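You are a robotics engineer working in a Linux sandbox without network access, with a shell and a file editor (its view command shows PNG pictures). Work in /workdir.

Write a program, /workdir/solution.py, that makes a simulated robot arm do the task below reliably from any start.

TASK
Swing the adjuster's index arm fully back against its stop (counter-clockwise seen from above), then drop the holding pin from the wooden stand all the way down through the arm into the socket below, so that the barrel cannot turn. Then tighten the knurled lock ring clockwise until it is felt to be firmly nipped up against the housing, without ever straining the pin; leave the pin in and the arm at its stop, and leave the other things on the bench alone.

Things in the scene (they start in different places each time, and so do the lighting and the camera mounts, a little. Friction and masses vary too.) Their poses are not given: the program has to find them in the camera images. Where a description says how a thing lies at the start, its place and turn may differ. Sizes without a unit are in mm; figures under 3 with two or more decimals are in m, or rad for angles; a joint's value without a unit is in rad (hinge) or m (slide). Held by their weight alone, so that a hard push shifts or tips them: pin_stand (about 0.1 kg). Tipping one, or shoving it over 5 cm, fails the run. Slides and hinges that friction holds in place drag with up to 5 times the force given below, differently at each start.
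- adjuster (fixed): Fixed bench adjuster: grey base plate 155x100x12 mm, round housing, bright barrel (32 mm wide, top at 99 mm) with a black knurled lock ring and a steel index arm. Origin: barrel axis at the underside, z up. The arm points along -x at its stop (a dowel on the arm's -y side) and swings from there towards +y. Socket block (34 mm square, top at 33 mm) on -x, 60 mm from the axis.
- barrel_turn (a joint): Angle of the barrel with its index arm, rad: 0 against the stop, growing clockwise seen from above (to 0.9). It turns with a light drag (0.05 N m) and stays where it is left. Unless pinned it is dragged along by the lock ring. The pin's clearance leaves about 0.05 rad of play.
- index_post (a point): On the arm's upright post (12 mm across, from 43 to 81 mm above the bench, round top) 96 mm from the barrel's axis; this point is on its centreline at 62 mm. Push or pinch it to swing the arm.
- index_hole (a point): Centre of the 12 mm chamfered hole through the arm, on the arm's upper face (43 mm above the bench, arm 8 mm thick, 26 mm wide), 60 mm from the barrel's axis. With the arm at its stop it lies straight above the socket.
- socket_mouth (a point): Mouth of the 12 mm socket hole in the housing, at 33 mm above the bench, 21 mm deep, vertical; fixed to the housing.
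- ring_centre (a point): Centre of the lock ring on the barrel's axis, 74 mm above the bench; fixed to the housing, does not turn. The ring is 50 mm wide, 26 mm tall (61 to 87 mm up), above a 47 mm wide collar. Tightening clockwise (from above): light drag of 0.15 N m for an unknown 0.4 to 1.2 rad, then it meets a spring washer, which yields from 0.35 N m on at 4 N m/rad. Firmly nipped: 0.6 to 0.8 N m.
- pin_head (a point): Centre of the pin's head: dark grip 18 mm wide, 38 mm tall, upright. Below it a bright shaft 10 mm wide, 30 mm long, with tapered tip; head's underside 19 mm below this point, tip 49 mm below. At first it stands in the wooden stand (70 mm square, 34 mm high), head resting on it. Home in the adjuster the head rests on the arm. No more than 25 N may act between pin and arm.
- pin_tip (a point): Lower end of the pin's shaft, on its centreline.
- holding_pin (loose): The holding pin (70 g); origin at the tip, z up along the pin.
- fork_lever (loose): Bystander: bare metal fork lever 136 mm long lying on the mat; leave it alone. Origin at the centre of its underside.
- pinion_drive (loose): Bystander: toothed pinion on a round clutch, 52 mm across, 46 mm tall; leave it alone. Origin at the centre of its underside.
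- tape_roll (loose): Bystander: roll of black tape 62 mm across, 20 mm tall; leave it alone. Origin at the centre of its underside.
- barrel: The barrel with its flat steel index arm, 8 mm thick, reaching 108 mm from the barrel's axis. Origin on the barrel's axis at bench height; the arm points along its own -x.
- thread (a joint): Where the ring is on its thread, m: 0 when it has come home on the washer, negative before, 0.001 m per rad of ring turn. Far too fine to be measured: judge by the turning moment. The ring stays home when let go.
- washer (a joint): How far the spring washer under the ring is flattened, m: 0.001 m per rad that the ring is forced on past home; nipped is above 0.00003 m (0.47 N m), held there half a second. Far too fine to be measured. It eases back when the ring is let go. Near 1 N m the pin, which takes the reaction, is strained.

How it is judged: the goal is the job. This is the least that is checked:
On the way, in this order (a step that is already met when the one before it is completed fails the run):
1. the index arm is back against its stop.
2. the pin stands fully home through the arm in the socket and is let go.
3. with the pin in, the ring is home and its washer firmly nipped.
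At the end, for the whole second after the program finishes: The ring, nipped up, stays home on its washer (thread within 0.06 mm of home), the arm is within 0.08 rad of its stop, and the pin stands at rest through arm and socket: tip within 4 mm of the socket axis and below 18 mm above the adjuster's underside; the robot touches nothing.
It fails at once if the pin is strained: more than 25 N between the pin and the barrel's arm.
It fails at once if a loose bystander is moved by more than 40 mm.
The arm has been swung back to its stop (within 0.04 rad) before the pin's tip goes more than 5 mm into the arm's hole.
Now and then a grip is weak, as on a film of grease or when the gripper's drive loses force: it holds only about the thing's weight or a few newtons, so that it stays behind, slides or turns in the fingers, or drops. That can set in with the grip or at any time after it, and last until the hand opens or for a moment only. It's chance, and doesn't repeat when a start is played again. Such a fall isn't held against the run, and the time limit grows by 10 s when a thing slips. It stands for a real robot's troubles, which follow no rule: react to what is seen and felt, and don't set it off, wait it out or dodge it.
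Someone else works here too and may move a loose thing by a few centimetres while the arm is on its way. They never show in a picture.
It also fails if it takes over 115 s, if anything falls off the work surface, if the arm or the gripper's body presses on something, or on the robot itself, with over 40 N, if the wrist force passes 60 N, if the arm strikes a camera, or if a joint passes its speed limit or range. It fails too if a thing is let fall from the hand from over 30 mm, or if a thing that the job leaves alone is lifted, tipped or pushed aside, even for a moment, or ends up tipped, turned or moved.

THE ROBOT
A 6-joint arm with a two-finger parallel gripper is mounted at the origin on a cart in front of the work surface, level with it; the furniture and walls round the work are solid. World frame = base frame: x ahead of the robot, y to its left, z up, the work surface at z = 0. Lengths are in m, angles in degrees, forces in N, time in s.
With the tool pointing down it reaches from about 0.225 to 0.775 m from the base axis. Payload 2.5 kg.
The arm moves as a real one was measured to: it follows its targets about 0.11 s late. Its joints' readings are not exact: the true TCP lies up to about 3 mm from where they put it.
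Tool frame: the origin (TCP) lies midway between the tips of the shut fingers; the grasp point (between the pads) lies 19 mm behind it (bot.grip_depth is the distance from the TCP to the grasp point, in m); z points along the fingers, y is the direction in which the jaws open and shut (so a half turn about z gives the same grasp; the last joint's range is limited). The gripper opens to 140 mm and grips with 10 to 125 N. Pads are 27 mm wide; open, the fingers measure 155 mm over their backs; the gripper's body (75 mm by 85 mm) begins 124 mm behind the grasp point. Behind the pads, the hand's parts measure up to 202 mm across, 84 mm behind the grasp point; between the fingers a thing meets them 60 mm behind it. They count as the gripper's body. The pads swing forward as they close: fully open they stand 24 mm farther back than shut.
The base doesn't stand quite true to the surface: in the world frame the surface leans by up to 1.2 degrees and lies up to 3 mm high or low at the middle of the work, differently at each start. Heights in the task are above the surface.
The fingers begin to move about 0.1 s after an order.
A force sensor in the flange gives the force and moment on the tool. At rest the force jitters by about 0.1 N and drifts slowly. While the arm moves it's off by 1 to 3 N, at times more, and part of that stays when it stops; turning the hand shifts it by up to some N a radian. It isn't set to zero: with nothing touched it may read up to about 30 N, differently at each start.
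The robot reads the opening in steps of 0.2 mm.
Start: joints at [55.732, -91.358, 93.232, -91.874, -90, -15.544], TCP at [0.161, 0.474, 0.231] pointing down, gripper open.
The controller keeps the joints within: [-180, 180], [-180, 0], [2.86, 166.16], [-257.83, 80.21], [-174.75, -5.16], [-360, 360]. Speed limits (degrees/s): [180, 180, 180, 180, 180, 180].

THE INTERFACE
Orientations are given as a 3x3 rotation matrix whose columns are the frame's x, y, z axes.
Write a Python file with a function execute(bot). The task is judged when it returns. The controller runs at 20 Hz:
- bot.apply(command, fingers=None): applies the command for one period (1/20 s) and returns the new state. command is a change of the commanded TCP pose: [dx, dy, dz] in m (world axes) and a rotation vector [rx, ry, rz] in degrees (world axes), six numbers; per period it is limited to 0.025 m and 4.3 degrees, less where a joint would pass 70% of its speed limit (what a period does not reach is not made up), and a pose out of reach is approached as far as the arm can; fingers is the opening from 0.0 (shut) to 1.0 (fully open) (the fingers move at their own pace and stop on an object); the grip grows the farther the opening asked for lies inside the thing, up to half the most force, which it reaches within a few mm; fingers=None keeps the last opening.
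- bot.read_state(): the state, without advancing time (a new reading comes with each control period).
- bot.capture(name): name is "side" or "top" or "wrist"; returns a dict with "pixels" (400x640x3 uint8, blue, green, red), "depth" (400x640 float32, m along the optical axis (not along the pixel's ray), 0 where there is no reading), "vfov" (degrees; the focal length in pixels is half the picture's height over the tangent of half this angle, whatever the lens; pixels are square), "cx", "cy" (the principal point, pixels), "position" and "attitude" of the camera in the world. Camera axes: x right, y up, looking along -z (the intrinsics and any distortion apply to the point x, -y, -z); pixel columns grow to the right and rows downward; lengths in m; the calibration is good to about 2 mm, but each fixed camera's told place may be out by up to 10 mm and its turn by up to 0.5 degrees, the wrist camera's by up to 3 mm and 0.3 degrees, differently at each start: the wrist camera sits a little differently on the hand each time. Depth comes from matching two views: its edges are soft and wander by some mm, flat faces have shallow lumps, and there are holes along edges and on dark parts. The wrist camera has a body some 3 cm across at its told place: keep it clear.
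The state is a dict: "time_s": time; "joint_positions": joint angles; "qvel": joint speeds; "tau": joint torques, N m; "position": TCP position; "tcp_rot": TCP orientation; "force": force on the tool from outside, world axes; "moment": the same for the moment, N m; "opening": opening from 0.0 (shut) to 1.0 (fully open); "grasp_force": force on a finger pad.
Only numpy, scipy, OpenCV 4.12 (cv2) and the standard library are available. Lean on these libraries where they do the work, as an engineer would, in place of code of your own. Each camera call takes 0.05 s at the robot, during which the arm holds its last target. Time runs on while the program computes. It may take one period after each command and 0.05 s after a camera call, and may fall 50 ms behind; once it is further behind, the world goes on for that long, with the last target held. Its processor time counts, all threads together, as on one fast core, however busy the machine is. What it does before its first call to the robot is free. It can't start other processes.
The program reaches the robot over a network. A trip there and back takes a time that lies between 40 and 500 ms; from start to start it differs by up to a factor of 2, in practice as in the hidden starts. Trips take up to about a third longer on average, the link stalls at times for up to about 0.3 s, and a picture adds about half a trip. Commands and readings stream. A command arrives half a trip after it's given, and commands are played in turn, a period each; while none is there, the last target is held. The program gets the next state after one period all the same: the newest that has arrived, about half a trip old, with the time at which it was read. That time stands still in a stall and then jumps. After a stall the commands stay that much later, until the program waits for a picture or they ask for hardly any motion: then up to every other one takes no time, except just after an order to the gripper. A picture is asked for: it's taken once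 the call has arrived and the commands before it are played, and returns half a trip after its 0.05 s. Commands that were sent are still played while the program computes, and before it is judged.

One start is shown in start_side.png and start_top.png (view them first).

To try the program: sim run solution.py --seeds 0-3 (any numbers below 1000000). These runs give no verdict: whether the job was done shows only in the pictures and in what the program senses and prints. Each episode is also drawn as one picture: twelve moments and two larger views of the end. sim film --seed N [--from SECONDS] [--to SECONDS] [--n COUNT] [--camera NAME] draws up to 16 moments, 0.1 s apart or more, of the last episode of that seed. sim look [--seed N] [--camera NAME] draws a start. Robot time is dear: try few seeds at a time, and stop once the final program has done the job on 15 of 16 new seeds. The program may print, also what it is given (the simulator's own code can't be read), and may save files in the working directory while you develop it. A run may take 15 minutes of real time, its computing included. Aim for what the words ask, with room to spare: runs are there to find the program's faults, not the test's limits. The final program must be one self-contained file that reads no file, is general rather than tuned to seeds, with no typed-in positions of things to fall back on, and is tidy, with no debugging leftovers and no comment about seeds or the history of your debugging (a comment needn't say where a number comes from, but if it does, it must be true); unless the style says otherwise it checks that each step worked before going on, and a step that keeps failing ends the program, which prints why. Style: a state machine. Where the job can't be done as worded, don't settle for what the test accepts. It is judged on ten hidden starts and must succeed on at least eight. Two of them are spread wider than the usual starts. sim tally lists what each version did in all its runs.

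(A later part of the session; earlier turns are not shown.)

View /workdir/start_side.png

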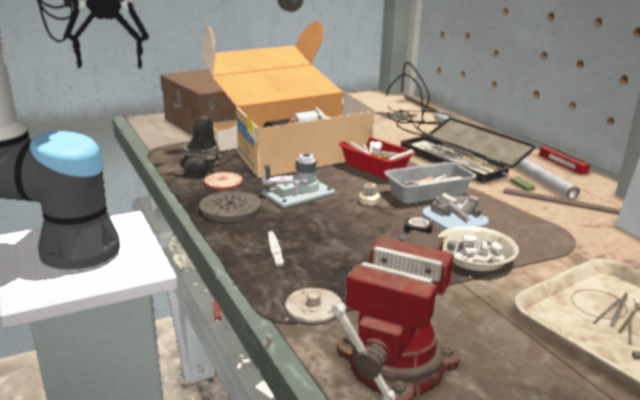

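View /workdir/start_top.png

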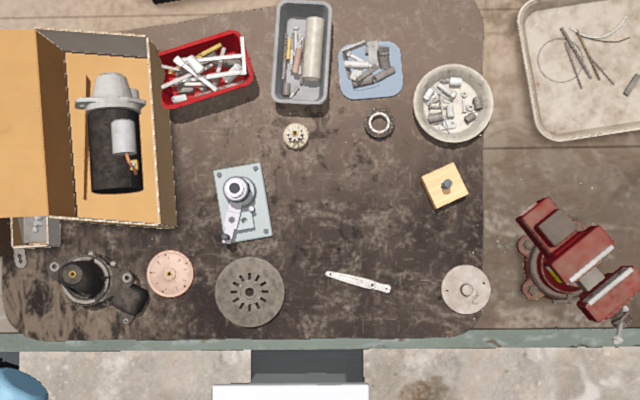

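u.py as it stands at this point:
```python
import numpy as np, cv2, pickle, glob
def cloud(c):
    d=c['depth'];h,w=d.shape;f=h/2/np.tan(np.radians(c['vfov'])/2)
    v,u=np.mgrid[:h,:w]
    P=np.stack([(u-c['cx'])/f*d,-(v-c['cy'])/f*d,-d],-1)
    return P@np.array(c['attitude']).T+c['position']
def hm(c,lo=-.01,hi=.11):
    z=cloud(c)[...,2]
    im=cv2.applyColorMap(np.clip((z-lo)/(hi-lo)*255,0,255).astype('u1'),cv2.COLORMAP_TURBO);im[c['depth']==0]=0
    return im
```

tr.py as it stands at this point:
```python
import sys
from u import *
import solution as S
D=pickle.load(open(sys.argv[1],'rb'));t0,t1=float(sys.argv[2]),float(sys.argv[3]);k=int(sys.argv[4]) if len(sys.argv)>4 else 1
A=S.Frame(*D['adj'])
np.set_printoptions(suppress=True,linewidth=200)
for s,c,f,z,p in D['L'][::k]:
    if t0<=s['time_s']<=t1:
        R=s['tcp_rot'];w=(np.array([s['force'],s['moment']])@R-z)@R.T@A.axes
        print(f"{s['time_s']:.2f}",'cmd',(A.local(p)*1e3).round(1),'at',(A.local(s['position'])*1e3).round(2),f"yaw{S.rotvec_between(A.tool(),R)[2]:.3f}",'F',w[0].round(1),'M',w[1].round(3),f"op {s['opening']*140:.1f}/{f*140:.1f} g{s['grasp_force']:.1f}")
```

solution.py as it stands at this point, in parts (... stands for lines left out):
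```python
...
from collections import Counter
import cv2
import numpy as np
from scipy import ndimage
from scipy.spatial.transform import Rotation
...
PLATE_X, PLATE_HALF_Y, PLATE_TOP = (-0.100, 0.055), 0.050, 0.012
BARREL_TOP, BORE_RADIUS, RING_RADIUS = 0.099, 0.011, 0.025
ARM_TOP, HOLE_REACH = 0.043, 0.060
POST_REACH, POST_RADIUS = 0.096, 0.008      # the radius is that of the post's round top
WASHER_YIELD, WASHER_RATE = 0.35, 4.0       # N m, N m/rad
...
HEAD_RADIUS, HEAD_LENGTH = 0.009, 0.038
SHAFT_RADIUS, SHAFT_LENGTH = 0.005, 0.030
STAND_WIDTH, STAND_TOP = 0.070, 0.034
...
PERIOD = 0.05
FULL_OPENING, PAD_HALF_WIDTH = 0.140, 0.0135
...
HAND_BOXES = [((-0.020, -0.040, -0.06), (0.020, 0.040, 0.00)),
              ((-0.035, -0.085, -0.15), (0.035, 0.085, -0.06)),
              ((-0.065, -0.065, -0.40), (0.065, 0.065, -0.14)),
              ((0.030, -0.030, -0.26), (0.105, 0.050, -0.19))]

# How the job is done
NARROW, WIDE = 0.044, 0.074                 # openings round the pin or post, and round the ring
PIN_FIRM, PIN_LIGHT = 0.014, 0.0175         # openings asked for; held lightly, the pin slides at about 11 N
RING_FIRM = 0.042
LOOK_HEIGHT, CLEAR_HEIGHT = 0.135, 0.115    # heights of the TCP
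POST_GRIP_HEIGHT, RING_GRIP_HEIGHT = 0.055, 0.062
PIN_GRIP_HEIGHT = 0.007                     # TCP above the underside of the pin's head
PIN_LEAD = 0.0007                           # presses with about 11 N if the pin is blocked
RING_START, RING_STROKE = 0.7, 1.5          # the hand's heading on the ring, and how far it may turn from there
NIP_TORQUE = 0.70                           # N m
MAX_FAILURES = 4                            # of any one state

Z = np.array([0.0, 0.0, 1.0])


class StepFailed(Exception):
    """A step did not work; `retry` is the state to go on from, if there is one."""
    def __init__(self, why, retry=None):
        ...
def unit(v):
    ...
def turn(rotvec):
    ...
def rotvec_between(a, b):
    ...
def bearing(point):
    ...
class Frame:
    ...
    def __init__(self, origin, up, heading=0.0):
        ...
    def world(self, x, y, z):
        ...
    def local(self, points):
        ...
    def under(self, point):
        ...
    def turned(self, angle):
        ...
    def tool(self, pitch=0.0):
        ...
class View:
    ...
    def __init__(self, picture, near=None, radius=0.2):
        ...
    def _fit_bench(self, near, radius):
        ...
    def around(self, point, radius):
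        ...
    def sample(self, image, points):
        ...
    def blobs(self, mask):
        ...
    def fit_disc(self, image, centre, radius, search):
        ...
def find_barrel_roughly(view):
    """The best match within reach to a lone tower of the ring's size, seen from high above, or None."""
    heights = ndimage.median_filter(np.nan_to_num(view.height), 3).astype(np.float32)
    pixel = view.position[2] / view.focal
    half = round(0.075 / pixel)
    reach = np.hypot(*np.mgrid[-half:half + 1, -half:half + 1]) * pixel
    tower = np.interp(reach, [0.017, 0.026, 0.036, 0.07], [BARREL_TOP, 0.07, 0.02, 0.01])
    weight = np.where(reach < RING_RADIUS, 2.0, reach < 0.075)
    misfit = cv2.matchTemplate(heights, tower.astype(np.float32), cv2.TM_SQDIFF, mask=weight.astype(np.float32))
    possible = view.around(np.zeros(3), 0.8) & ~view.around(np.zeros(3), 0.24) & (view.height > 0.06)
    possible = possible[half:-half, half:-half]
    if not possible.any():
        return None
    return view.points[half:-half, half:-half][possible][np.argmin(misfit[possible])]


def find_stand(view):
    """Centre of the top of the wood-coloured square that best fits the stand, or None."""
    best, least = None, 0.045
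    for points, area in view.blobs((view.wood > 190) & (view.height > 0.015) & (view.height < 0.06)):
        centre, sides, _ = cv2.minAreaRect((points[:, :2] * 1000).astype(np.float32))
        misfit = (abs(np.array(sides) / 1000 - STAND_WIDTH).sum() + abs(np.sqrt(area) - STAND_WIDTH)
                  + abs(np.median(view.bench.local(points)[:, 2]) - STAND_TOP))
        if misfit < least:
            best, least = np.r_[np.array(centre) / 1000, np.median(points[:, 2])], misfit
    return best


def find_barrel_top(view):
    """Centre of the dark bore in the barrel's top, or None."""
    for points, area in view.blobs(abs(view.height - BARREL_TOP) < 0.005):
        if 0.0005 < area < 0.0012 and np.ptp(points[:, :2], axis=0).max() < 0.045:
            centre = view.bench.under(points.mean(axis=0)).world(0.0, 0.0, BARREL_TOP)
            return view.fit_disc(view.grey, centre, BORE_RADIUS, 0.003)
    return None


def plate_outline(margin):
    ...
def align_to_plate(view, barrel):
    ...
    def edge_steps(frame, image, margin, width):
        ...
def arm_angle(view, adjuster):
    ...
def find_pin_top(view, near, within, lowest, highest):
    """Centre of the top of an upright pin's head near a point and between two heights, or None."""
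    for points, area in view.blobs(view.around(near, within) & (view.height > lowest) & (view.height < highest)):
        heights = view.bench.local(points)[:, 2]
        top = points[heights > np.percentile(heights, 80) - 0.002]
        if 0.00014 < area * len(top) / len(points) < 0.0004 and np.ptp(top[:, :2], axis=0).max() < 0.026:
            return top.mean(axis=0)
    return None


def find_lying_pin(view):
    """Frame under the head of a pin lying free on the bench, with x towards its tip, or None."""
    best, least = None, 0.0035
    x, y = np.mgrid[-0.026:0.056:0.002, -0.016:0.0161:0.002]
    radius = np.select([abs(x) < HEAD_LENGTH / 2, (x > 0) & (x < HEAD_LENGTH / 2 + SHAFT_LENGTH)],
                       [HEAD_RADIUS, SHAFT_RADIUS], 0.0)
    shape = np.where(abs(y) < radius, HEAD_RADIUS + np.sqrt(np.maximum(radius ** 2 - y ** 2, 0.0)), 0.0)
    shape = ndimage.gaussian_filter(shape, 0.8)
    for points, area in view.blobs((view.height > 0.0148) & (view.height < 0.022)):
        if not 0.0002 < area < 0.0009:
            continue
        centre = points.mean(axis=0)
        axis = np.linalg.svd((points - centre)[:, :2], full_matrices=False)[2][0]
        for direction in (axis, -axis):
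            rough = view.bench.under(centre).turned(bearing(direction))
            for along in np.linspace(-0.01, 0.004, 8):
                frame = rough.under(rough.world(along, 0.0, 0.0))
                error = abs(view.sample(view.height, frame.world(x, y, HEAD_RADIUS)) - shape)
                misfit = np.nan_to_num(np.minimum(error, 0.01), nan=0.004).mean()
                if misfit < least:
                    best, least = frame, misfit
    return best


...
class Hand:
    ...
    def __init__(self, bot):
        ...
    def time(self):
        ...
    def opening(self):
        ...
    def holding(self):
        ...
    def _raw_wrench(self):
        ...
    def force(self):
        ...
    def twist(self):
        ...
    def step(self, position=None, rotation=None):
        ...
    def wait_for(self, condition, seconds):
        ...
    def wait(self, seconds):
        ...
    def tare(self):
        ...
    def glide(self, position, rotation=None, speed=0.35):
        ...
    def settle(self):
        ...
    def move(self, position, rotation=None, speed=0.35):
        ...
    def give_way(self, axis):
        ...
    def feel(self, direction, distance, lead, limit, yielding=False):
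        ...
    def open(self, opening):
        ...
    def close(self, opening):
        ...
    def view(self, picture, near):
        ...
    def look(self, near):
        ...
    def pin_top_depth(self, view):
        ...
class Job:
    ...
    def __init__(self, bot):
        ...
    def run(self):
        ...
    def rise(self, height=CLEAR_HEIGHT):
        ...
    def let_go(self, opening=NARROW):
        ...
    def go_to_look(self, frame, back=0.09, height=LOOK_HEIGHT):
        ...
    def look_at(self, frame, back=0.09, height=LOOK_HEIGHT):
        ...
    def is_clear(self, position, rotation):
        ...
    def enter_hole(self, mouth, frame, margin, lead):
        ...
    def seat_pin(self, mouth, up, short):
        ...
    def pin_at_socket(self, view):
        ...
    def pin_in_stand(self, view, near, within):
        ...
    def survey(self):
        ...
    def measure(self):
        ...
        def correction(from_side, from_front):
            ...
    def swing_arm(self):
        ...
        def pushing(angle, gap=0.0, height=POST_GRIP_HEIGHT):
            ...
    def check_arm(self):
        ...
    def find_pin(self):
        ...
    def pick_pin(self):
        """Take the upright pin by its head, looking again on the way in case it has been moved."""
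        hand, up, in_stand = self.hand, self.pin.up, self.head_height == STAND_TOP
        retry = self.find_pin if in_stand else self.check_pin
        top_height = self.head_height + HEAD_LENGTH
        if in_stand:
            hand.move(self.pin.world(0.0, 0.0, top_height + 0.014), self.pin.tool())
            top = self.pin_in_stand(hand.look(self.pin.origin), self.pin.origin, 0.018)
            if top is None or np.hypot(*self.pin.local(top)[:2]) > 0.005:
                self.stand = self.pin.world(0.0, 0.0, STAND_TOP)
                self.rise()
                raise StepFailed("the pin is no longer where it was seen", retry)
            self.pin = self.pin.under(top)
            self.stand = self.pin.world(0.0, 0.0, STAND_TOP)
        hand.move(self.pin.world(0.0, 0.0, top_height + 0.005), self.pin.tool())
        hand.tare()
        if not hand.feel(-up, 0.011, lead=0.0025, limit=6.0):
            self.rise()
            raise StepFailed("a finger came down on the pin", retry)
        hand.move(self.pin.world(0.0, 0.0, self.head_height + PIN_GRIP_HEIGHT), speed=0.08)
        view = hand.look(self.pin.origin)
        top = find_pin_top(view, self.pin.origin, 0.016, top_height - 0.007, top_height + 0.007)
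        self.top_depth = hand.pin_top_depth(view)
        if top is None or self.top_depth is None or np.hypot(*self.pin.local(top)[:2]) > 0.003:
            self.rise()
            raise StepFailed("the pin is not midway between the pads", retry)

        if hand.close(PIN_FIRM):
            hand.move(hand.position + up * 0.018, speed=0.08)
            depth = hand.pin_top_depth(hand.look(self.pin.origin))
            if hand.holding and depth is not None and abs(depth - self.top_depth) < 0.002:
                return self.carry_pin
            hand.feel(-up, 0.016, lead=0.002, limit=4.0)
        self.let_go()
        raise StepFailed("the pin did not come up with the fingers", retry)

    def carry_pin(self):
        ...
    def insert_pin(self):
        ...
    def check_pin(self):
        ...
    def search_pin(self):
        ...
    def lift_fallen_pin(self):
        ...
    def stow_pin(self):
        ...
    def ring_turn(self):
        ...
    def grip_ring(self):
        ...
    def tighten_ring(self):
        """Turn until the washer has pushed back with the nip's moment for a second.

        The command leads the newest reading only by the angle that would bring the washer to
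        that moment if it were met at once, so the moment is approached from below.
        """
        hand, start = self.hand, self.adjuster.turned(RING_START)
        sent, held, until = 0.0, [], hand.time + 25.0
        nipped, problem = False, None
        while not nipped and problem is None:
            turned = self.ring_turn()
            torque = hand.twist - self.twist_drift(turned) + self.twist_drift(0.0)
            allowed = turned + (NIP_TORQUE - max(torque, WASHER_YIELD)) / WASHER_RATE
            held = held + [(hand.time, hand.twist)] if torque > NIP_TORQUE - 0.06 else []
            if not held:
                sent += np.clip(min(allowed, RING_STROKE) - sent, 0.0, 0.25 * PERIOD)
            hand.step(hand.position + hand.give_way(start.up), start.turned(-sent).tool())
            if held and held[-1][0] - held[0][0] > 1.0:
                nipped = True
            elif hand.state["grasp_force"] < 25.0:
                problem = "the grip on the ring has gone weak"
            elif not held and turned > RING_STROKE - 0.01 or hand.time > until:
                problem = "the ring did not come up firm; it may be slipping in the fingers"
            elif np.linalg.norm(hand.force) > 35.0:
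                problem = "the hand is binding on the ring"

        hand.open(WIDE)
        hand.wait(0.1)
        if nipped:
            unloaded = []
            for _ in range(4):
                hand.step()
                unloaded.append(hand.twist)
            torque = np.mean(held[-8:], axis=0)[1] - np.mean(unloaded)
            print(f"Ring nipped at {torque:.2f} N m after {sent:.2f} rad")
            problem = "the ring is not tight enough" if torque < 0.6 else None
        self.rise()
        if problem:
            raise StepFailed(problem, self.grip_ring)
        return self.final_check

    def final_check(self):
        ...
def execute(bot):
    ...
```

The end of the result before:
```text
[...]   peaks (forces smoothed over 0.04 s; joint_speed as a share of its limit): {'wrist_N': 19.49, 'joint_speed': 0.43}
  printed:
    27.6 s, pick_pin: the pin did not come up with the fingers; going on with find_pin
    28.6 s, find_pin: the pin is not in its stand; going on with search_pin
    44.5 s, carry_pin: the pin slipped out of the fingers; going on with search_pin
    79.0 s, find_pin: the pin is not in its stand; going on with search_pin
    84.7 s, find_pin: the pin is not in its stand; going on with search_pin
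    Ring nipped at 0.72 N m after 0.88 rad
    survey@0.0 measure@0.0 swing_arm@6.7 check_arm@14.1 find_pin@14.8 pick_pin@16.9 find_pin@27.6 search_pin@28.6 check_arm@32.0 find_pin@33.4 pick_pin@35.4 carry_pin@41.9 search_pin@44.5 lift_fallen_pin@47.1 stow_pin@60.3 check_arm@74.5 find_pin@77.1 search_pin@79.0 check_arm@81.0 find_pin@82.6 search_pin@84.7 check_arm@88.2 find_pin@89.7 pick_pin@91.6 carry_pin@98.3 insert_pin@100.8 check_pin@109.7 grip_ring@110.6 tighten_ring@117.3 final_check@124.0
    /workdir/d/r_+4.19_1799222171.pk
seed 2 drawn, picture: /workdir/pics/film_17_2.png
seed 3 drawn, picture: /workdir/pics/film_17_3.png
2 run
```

```bash
cd /workdir; cat > a6.py <<'E'
import sys
from u import *
import solution as S
D=pickle.load(open(sys.argv[1],'rb'));ims=[]
for t in map(float,sys.argv[2:]):
    n,tt,c,R,p=min(D['C'],key=lambda c:abs(c[1]-t));v=S.View(c,p+R[:,0]*.05);print(tt)
    for P,a in v.blobs(v.around(p+R[:,0]*.05,.09)&(v.height>.065)&(v.height<.079)):
        h=v.bench.local(P)[:,2];top=P[h>np.percentile(h,80)-.002];print('  ',len(P),len(top),a*len(top)/len(P),np.ptp(top[:,:2],axis=0),top.mean(0),np.percentile(h,[20,50,80,95]))
    z=lambda i:cv2.resize(i[40:300,220:420],None,fx=2,fy=2,interpolation=0)
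    ims.append(np.vstack([z(c['pixels']),z(hm(c,.02,.1))]))
cv2.imwrite('m.png',np.hstack(ims))
E
python3 a6.py d/r_+4.19_1799222171.pk 23.9 28.9 79.3 85; python3 tr.py d/r_+4.19_1799222171.pk 22 27.5 5
```

View /workdir/m.png

```text
23.7667
   914 642 0.00020408029169262024 [0.02830618 0.03023481] [ 0.51774175 -0.34053261  0.07249179] [0.07062811 0.07297015 0.073931   0.07667179]
28.875
   362 261 0.00013811356301442708 [0.0122505  0.01330489] [ 0.51425443 -0.34029053  0.07182805] [0.07024282 0.0724039  0.07324938 0.07391096]
79.3
   355 260 0.0001373972062488769 [0.01277952 0.01306486] [ 0.51420608 -0.34012386  0.07180286] [0.07050518 0.07236799 0.07325096 0.07389979]
85.0
   350 262 0.00013841593575419968 [0.01282995 0.01386559] [ 0.51426548 -0.33982953  0.07190281] [0.07029415 0.07251612 0.07334106 0.07411076]
22.18 cmd [-153.5 -230.2   39. ] at [-153.51 -230.15   39.01] yaw0.000 F [0.5 0.5 0.8] M [ 0.002 -0.013  0.001] op 44.0/14.0 g0.0
22.45 cmd [-153.5 -230.2   39. ] at [-153.52 -230.16   39.01] yaw-0.000 F [0.2 0.3 0.8] M [ 0.008 -0.007  0.003] op 23.7/14.0 g0.0
22.69 cmd [-153.5 -230.2   39. ] at [-153.44 -230.28   39.2 ] yaw-0.000 F [0.2 0.1 2.8] M [0.014 0.061 0.01 ] op 15.6/14.0 g42.7
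22.95 cmd [-153.5 -230.2   48. ] at [-153.56 -230.12   39.13] yaw0.000 F [0.8 0.1 0.4] M [-0.053 -0.026  0.007] op 17.8/14.0 g2.4
23.20 cmd [-153.5 -230.2   57. ] at [-153.54 -230.13   49.87] yaw-0.000 F [ 0.8  0.8 -0.4] M [0.062 0.    0.006] op 17.8/14.0 g1.8
23.45 cmd [-153.5 -230.2   57. ] at [-153.48 -230.18   56.91] yaw-0.000 F [ 0.2 -0.2 -1. ] M [-0.022 -0.006 -0.004] op 17.8/14.0 g2.3
24.01 cmd [-153.5 -230.2   55. ] at [-153.5  -230.19   56.94] yaw-0.000 F [ 0.5 -0.2 -0.1] M [-0.026 -0.008 -0.002] op 17.8/14.0 g2.4
24.27 cmd [-153.5 -230.2   53.8] at [-153.51 -230.16   55.13] yaw0.000 F [-0.3  0.4 -0.2] M [-0.024  0.015 -0.005] op 17.8/14.0 g2.6
24.50 cmd [-153.5 -230.2   52.4] at [-153.49 -230.16   53.73] yaw0.000 F [0.1 0.3 0.1] M [ 0.003 -0.007  0.013] op 17.8/14.0 g2.7
24.75 cmd [-153.5 -230.2   50.8] at [-153.49 -230.15   52.34] yaw0.000 F [-0.   0.2  0.3] M [ 0.021 -0.002  0.009] op 17.8/14.0 g2.5
25.02 cmd [-153.5 -230.2   49.3] at [-153.5  -230.15   50.74] yaw0.000 F [-0.2  1.1  0.1] M [0.042 0.    0.013] op 17.8/14.0 g2.4
25.27 cmd [-153.5 -230.2   47.8] at [-153.51 -230.15   49.23] yaw0.000 F [0.3 0.7 0.1] M [0.04  0.001 0.005] op 17.8/14.0 g2.4
25.50 cmd [-153.5 -230.2   46.5] at [-153.5  -230.14   47.88] yaw0.000 F [-0.1  0.4  0.1] M [ 0.04  -0.001  0.005] op 17.8/14.0 g2.4
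25.77 cmd [-153.5 -230.2   45.1] at [-153.5  -230.15   46.44] yaw-0.000 F [0.5 0.3 0.5] M [0.046 0.003 0.004] op 17.8/14.0 g2.4
26.01 cmd [-153.5 -230.2   43.6] at [-153.5  -230.15   45.05] yaw0.000 F [ 0.3  0.4 -0.3] M [0.047 0.002 0.004] op 17.8/14.0 g2.4
26.26 cmd [-153.5 -230.2   42.1] at [-153.5  -230.15   43.57] yaw0.000 F [0.2 0.7 0.3] M [0.03  0.002 0.012] op 17.8/14.0 g2.4
26.52 cmd [-153.5 -230.2   41. ] at [-153.5  -230.15   42.09] yaw0.000 F [0.1 0.7 0. ] M [ 0.035 -0.001  0.004] op 17.8/14.0 g2.4
26.77 cmd [-153.5 -230.2   41. ] at [-153.5  -230.15   41.06] yaw0.000 F [0.3 0.3 0.2] M [0.03  0.002 0.   ] op 17.8/44.0 g2.4
27.01 cmd [-153.5 -230.2   41. ] at [-153.51 -230.15   41.01] yaw-0.000 F [ 0.2  0.5 -0.2] M [-0.    -0.008  0.003] op 29.7/44.0 g0.0
27.26 cmd [-153.5 -230.2   53.8] at [-153.51 -230.15   41.01] yaw-0.000 F [ 0.3 -0.1 -0.4] M [ 0.014 -0.001  0.008] op 44.0/44.0 g0.0
27.49 cmd [-153.5 -230.2  102.2] at [-153.75 -229.92   53.05] yaw-0.000 F [ 0.1  0.3 -1.5] M [0.008 0.002 0.007] op 44.0/44.0 g0.0
```

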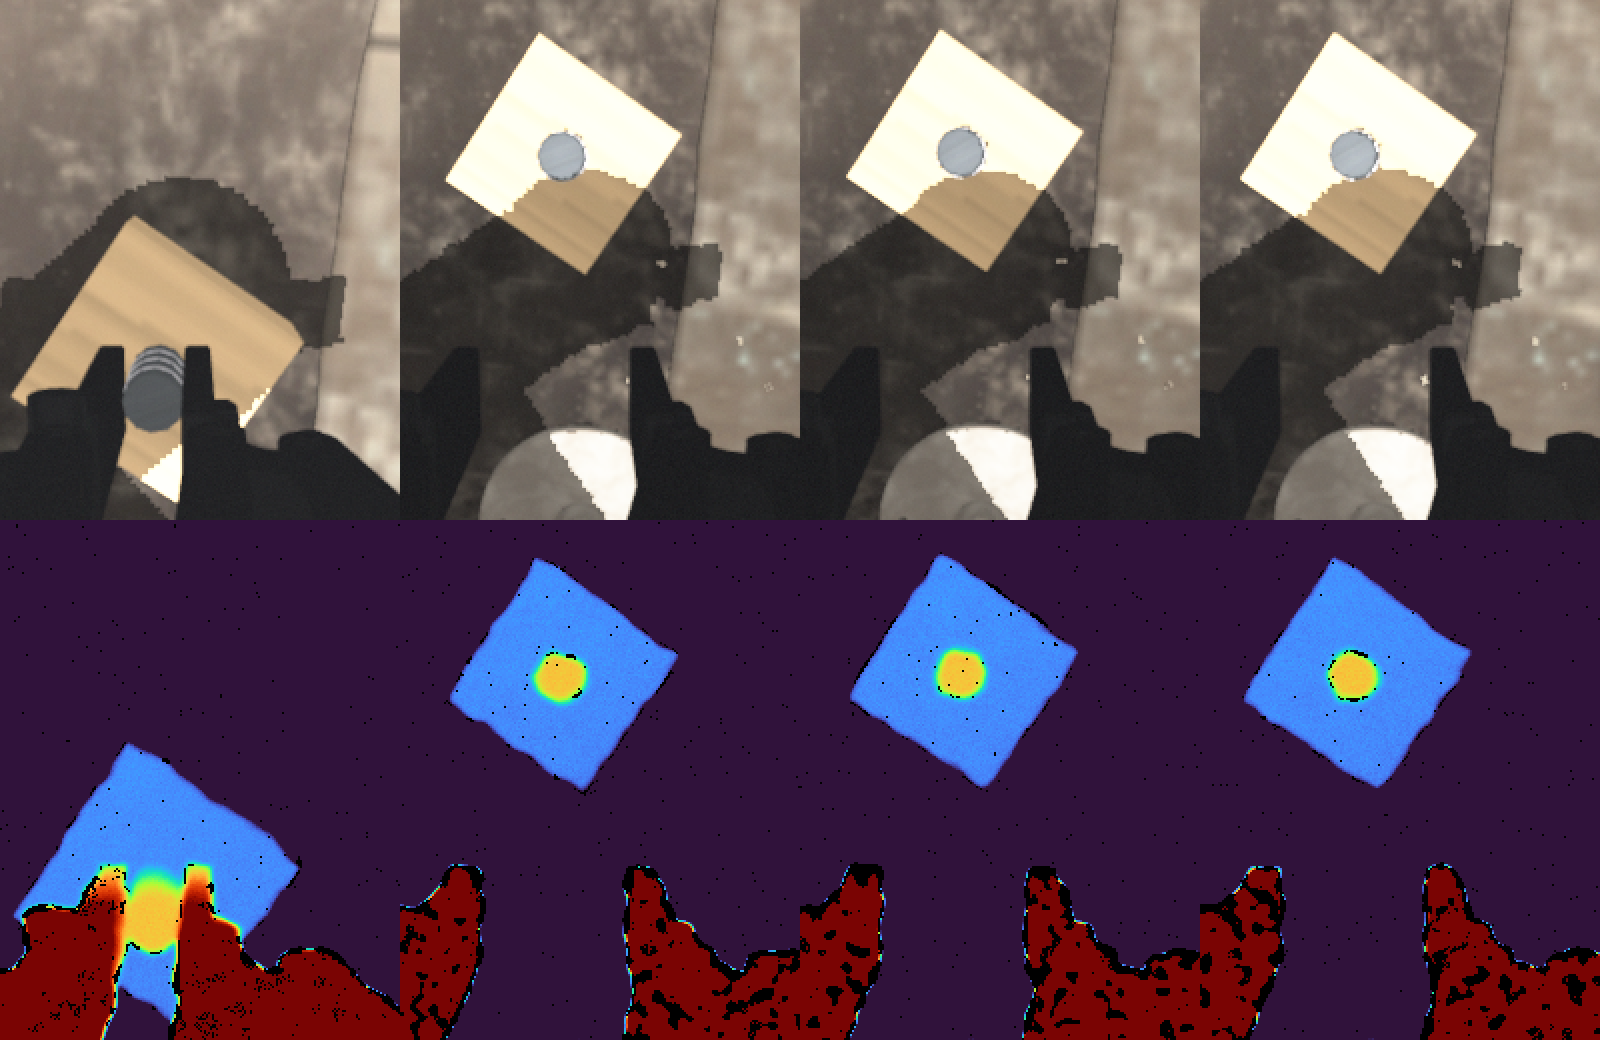

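```bash
cd /workdir; python3 - <<'E'
s=open('solution.py').read()
def R(a,b,n=1):
    global s
    assert s.count(a)==n,(a,s.count(a));s=s.replace(a,b)
R("if 0.00014 < area * len(top) / len(points) < 0.0004","if 0.00005 < area * len(top) / len(points) < 0.0004")
R("if 0.0005 < area < 0.0012","if 0.0003 < area < 0.0013")
R('''"""Centre of the top of the wood-coloured square that best fits the stand, or None."""
    best, least = None, 0.045
''','''"""Centre of the top of the lone wood-coloured square that best fits the stand, or None."""
    best, least = None, 0.05
    circle = np.linspace(0, 2 * np.pi, 36, endpoint=False)
''')
R('''        misfit = (abs(np.array(sides) / 1000 - STAND_WIDTH).sum() + abs(np.sqrt(area) - STAND_WIDTH)
                  + abs(np.median(view.bench.local(points)[:, 2]) - STAND_TOP))
        if misfit < least:
            best, least = np.r_[np.array(centre) / 1000, np.median(points[:, 2])], misfit
''','''        centre = np.r_[np.array(centre) / 1000, np.median(points[:, 2])]
        beside = view.sample(view.height, view.bench.under(centre).world(0.06 * np.cos(circle), 0.06 * np.sin(circle), 0.0))
        misfit = (abs(np.array(sides) / 1000 - STAND_WIDTH).sum() + abs(np.sqrt(area) - STAND_WIDTH)
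                  + abs(view.bench.local(centre)[2] - STAND_TOP) + 0.05 * np.mean(beside > 0.01))
        if misfit < least:
            best, least = centre, misfit
''')
R('''            if hand.holding and depth is not None and abs(depth - self.top_depth) < 0.002:
                return self.carry_pin
            hand.feel(-up, 0.016, lead=0.002, limit=4.0)
        self.let_go()
        raise StepFailed("the pin did not come up with the fingers", retry)
''','''            slid = np.inf if depth is None else abs(self.top_depth - depth)
            if slid < 0.002 and hand.state["grasp_force"] > WEAK_GRIP:
                return self.carry_pin
            hand.feel(-up, max(0.013 - slid, 0.0), lead=0.002, limit=4.0)
        self.let_go()
        raise StepFailed("the grip on the pin does not hold", self.pick_pin if in_stand else retry)
''')
R('''hand.state["grasp_force"] < 25.0''','''hand.state["grasp_force"] < WEAK_GRIP''')
R("RING_FIRM = 0.042\n","RING_FIRM = 0.042\nWEAK_GRIP = 25.0                            # a firm grip puts more than this on a pad\n")
R("MAX_FAILURES = 4 ","MAX_FAILURES = 5 ")
open('solution.py','w').write(s)
E
cat > a7.py <<'E'
from u import *
src=open('solution.py').read()
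src=src.replace("        if misfit < least:\n            best, least = centre","        LOG.append(round(misfit*1e3))\n        if misfit < least:\n            best, least = centre")
src=src.replace("        if 0.0003 < area","        LOG.append((round(area*1e6),round(1e3*np.ptp(points[:, :2], axis=0).max())))\n        if 0.0003 < area")
src=src.replace("        if 0.00005 < area","        LOG.append((round(area*1e6*len(top)/len(points)),round(1e3*np.ptp(top[:, :2], axis=0).max())))\n        if 0.00005 < area")
src=src.replace("    return view.points[half:-half, half:-half][possible]","    Q=view.points[half:-half, half:-half][possible];m=misfit[possible];LOG.append((m.min().round(2),m[np.linalg.norm(Q-Q[m.argmin()],axis=1)>.06].min().round(2)))\n    return view.points[half:-half, half:-half][possible]")
LOG=[];exec(src)
def L():
    o=list(LOG);LOG.clear();return o
for f in sorted(glob.glob('d/r_*')):
    D=pickle.load(open(f,'rb'));C=D['C'];A=Frame(*D['adj']);sh,ti=D['mount']
    def V(i,near):
        n,t,c,R,p=C[i];return View(dict(c,position=c['position']+R@sh,attitude=turn(R@ti)@c['attitude']),near)
    v=View(C[0][2],radius=.3);st=find_stand(v);o=['stand',sorted(L())[:2]];find_barrel_roughly(v);o+=['tower',[float(x) for x in L()[0]]]
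    for i in (1,2): find_barrel_top(V(i,A.origin));o+=[[x for x in L() if x[0]>150]]
    o+=['arm',round(arm_angle(V(3,A.origin),A),3),'pin']
    t=st
    for i,w in ((4,.09),(5,.018),(6,.016)):
        v=V(i,t);t2=find_pin_top(v,t,w,.065,.079);o+=[L()]
        if t2 is not None:
            t3=v.fit_disc(v.wood,t2,.009,.0016);o+=[(A.axes.T@(t3-t2)*1e3).round(1)[:2].tolist()];t=t3
    o+=['inhand',(C[6][3].T@(t-C[6][4])*1e3).round(1).tolist()]
    find_pin_top(V(-1,A.origin),A.world(-.06,0,0),.018,.073,.111);o+=['sock',L()]
    print(f[4:10],*o)
E
python3 a7.py
```

```text
+1.04_ stand [14, 61] tower [2.5799999237060547, 5.710000038146973] [(812, 32)] [(878, 34)] arm -0.009 pin [(149, 15)] [0.5, -0.4] [(168, 15)] [0.4, 0.0] [(178, 16)] [0.1, 0.2] inhand [0.3, 0.0, -30.4] sock [(189, 16)]
+4.19_ stand [17, 48] tower [0.6899999976158142, 4.980000019073486] [(830, 33)] [(838, 33)] arm -0.003 pin [(165, 15)] [-0.1, -1.2] [(184, 16)] [-0.2, -0.4] [(167, 15)] [0.8, -0.3] inhand [0.5, -0.0, -31.5] sock [(161, 15)]
+4.45_ stand [17, 48] tower [0.6899999976158142, 4.980000019073486] [(855, 33)] [(844, 34)] arm -0.002 pin [(162, 14)] [0.3, -0.6] [(181, 16)] [-0.0, -0.2] [(168, 16)] [0.6, -0.3] inhand [0.2, -0.0, -31.4] sock [(150, 14)]
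+4.45_ stand [17, 48] tower [0.6899999976158142, 4.980000019073486] [(855, 33)] [(844, 34)] arm -0.002 pin [(162, 14)] [0.3, -0.6] [(181, 16)] [-0.0, -0.2] [(168, 16)] [0.6, -0.3] inhand [0.2, -0.0, -31.4] sock []
+5.14_ stand [15, 75] tower [1.149999976158142, 6.210000038146973] [(873, 34)] [(905, 34)] arm 0.006 pin [(153, 15)] [0.4, -1.2] [(179, 16)] [0.4, -0.3] [(188, 17)] [0.5, -0.6] inhand [0.0, 0.2, -31.7] sock [(180, 16)]
-0.13_ stand [15, 54] tower [1.2799999713897705, 5.150000095367432] [(854, 33)] [(553, 100), (827, 33)] arm 0.01 pin [(149, 14)] [0.3, -0.1] [(162, 15)] [0.6, -0.4] [(185, 16)] [0.4, -0.0] inhand [-0.2, -0.4, -32.3] sock [(157, 16)]
-0.13_ stand [15, 54] tower [1.2799999713897705, 5.150000095367432] [(854, 33)] [(553, 100), (827, 33)] arm 0.003 pin [(158, 14)] [0.3, -1.2] [(163, 15)] [0.6, -0.4] [(183, 16)] [0.4, -0.0] inhand [-0.0, -0.4, -32.3] sock []
-0.13_ stand [15, 54] tower [1.2799999713897705, 5.150000095367432] [(854, 33)] [(553, 100), (827, 33)] arm 0.002 pin [(141, 14)] [0.1, -0.2] [(148, 14)] [0.5, -0.7] [(185, 16)] [0.4, 0.2] inhand [0.0, -0.3, -32.2] sock [(156, 15)]
-11.89 stand [11, 46] tower [1.2100000381469727, 6.429999828338623] [(850, 33)] [(825, 33)] arm -0.007 pin [(162, 15)] [-0.1, -0.7] [(178, 16)] [-0.1, -0.3] [(176, 16)] [0.0, 0.0] inhand [-0.1, 0.1, -30.6] sock [(179, 16)]
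```

```bash
cd /workdir; python3 - <<'E'
s=open('solution.py').read()
a='''    """Centre of the dark bore in the barrel's top, or None."""
    for points, area in view.blobs(abs(view.height - BARREL_TOP) < 0.005):'''
assert a in s
s=s.replace(a,'''    """Centre of the dark bore in the top of the barrel, near the point the view was taken of, or None."""
    for points, area in view.blobs(view.around(view.bench.origin, 0.07) & (abs(view.height - BARREL_TOP) < 0.005)):''')
open('solution.py','w').write(s)
E
rm d/r_*; sim run dev.py --seeds 10-17 | grep -v drawn; python3 a7.py
```

```text
seed 10: ran (62.72 s, 0.42 s of it while the program computed)
  peaks (forces smoothed over 0.04 s; joint_speed as a share of its limit): {'wrist_N': 9.84, 'joint_speed': 0.46}
  printed:
    27.9 s, pick_pin: the grip on the pin does not hold; going on with pick_pin
    Ring nipped at 0.67 N m after 0.73 rad
    Done at 60.9 s: pin home (+0.0 mm), arm at 0.010 rad
    survey@0.0 measure@0.0 swing_arm@6.8 check_arm@14.8 find_pin@15.6 pick_pin@17.4 pick_pin@27.9 carry_pin@34.4 insert_pin@36.9 check_pin@46.2 grip_ring@47.0 tighten_ring@54.0 final_check@59.8
    /workdir/d/r_+3.38_1799222281.pk
seed 11: ran (61.29 s, 0.4 s of it while the program computed)
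  peaks (forces smoothed over 0.04 s; joint_speed as a share of its limit): {'wrist_N': 9.61, 'joint_speed': 0.48}
  printed:
    26.5 s, pick_pin: the grip on the pin does not hold; going on with pick_pin
    Ring nipped at 0.67 N m after 1.11 rad
    Done at 59.5 s: pin home (+0.6 mm), arm at 0.015 rad
    survey@0.0 measure@0.0 swing_arm@6.5 check_arm@13.8 find_pin@14.5 pick_pin@16.1 pick_pin@26.5 carry_pin@32.5 insert_pin@34.5 check_pin@43.6 grip_ring@44.4 tighten_ring@50.9 final_check@58.5
    /workdir/d/r_-7.21_1799222276.pk
seed 12: ran (60.62 s, 0.38 s of it while the program computed)
  peaks (forces smoothed over 0.04 s; joint_speed as a share of its limit): {'wrist_N': 11.77, 'joint_speed': 0.45}
  printed:
    Ring nipped at 0.73 N m after 1.15 rad
    Done at 58.7 s: pin home (+0.2 mm), arm at 0.019 rad
    survey@0.0 measure@0.0 swing_arm@6.8 check_arm@15.1 find_pin@15.8 pick_pin@18.6 carry_pin@26.3 insert_pin@30.1 check_pin@40.8 grip_ring@41.7 tighten_ring@49.0 final_check@57.6
    /workdir/d/r_+4.29_1799222273.pk
seed 13: ran (55.32 s, 0.33 s of it while the program computed)
  peaks (forces smoothed over 0.04 s; joint_speed as a share of its limit): {'wrist_N': 16.64, 'joint_speed': 0.44}
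  printed:
    Ring nipped at 0.71 N m after 1.00 rad
    Done at 53.5 s: pin home (-0.6 mm), arm at 0.023 rad
    survey@0.0 measure@0.0 swing_arm@6.5 check_arm@13.9 find_pin@14.8 pick_pin@16.9 carry_pin@24.4 insert_pin@27.4 check_pin@37.5 grip_ring@38.3 tighten_ring@45.2 final_check@52.4
    /workdir/d/r_-2.73_1799222274.pk
seed 14: ran (51.81 s, 0.38 s of it while the program computed)
  peaks (forces smoothed over 0.04 s; joint_speed as a share of its limit): {'wrist_N': 13.19, 'joint_speed': 0.44}
  printed:
    Ring nipped at 0.70 N m after 0.75 rad
    Done at 50.0 s: pin home (+0.4 mm), arm at 0.019 rad
    survey@0.0 measure@0.0 swing_arm@6.5 check_arm@15.3 find_pin@16.0 pick_pin@18.0 carry_pin@24.7 insert_pin@27.0 check_pin@35.9 grip_ring@36.7 tighten_ring@43.0 final_check@49.0
    /workdir/d/r_+6.32_1799222318.pk
seed 15: ran (52.64 s, 0.33 s of it while the program computed)
  peaks (forces smoothed over 0.04 s; joint_speed as a share of its limit): {'wrist_N': 10.51, 'joint_speed': 0.44}
  printed:
    Ring nipped at 0.67 N m after 0.58 rad
    Done at 50.9 s: pin home (-0.0 mm), arm at 0.020 rad
    survey@0.0 measure@0.0 swing_arm@6.3 check_arm@15.2 find_pin@15.9 pick_pin@18.1 carry_pin@24.9 insert_pin@27.9 check_pin@37.5 grip_ring@38.3 tighten_ring@44.8 final_check@49.8
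    /workdir/d/r_-1.70_1799222318.pk
seed 16: ran (50.52 s, 0.34 s of it while the program computed)
  peaks (forces smoothed over 0.04 s; joint_speed as a share of its limit): {'wrist_N': 9.82, 'joint_speed': 0.46}
  printed:
    Ring nipped at 0.74 N m after 0.80 rad
    Done at 48.8 s: pin home (+0.7 mm), arm at 0.025 rad
    survey@0.0 measure@0.0 swing_arm@6.6 check_arm@14.2 find_pin@14.8 pick_pin@16.5 carry_pin@23.1 insert_pin@25.3 check_pin@34.1 grip_ring@34.9 tighten_ring@41.7 final_check@47.7
    /workdir/d/r_+5.79_1799222321.pk
seed 17: ran (58.32 s, 0.35 s of it while the program computed)
  peaks (forces smoothed over 0.04 s; joint_speed as a share of its limit): {'wrist_N': 11.05, 'joint_speed': 0.44}
  printed:
    Ring nipped at 0.65 N m after 0.53 rad
    Done at 56.3 s: pin home (+0.6 mm), arm at 0.017 rad
    survey@0.0 measure@0.0 swing_arm@6.7 check_arm@15.5 find_pin@16.3 pick_pin@18.7 carry_pin@26.7 insert_pin@30.1 check_pin@41.2 grip_ring@42.2 tighten_ring@49.7 final_check@55.1
    /workdir/d/r_+11.95_1799222330.pk
8 run
+11.95 stand [11, 59] tower [0.6299999952316284, 5.96999979019165] [(827, 33)] [(872, 34)] arm 0.005 pin [(160, 15)] [-0.4, -0.1] [(152, 15)] [-0.1, -0.4] [(178, 16)] [0.0, -0.2] inhand [0.2, 0.0, -32.8] sock [(150, 14)]
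+3.38_ stand [14, 52] tower [0.9200000166893005, 5.150000095367432] [(819, 33)] [(836, 34)] arm 0.008 pin [(142, 13)] [-0.4, 0.1] [(155, 16)] [0.6, -0.6] [(178, 16)] [0.8, -0.4] inhand [0.1, -0.0, -30.6] sock [(162, 15)]
+4.29_ stand [16, 80] tower [0.7699999809265137, 5.809999942779541] [(850, 34)] [(870, 34)] arm 0.003 pin [(143, 14)] [-0.4, -0.6] [(160, 15)] [0.4, -0.5] [(172, 16)] [0.4, -0.1] inhand [0.3, -0.2, -30.7] sock [(149, 14)]
+5.79_ stand [11, 65] tower [0.6600000262260437, 5.309999942779541] [(904, 35)] [(839, 33)] arm 0.001 pin [(172, 15)] [0.1, -0.6] [(176, 16)] [-0.4, -0.1] [(177, 17)] [0.2, 0.0] inhand [0.3, 0.2, -31.5] sock [(160, 15)]
+6.32_ stand [15, 64] tower [0.8500000238418579, 5.900000095367432] [(837, 34)] [(887, 34)] arm -0.0 pin [(167, 15)] [0.1, 0.2] [(190, 17)] [0.4, -0.1] [(181, 16)] [0.7, -0.5] inhand [0.5, 0.4, -31.7] sock [(148, 14)]
-1.70_ stand [15, 63] tower [2.119999885559082, 6.079999923706055] [(815, 33)] [(802, 33)] arm 0.003 pin [(152, 14)] [-0.5, -0.3] [(168, 15)] [-0.2, -0.1] [(172, 17)] [0.0, 0.0] inhand [0.3, -0.2, -29.9] sock [(149, 14)]
-2.73_ stand [14, 89] tower [1.0, 5.599999904632568] [(840, 33)] [(847, 33)] arm 0.005 pin [(163, 15)] [0.3, -0.5] [(171, 16)] [0.3, -0.3] [(185, 16)] [0.9, -0.2] inhand [0.2, 0.0, -29.8] sock [(180, 16)]
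-7.21_ stand [15, 55] tower [1.0199999809265137, 6.53000020980835] [(874, 34)] [(860, 34)] arm 0.005 pin [(192, 17)] [-0.1, -0.7] [(172, 15)] [0.3, -0.1] [(175, 16)] [-0.4, -0.2] inhand [0.2, -0.2, -31.1] sock [(167, 16)]
```

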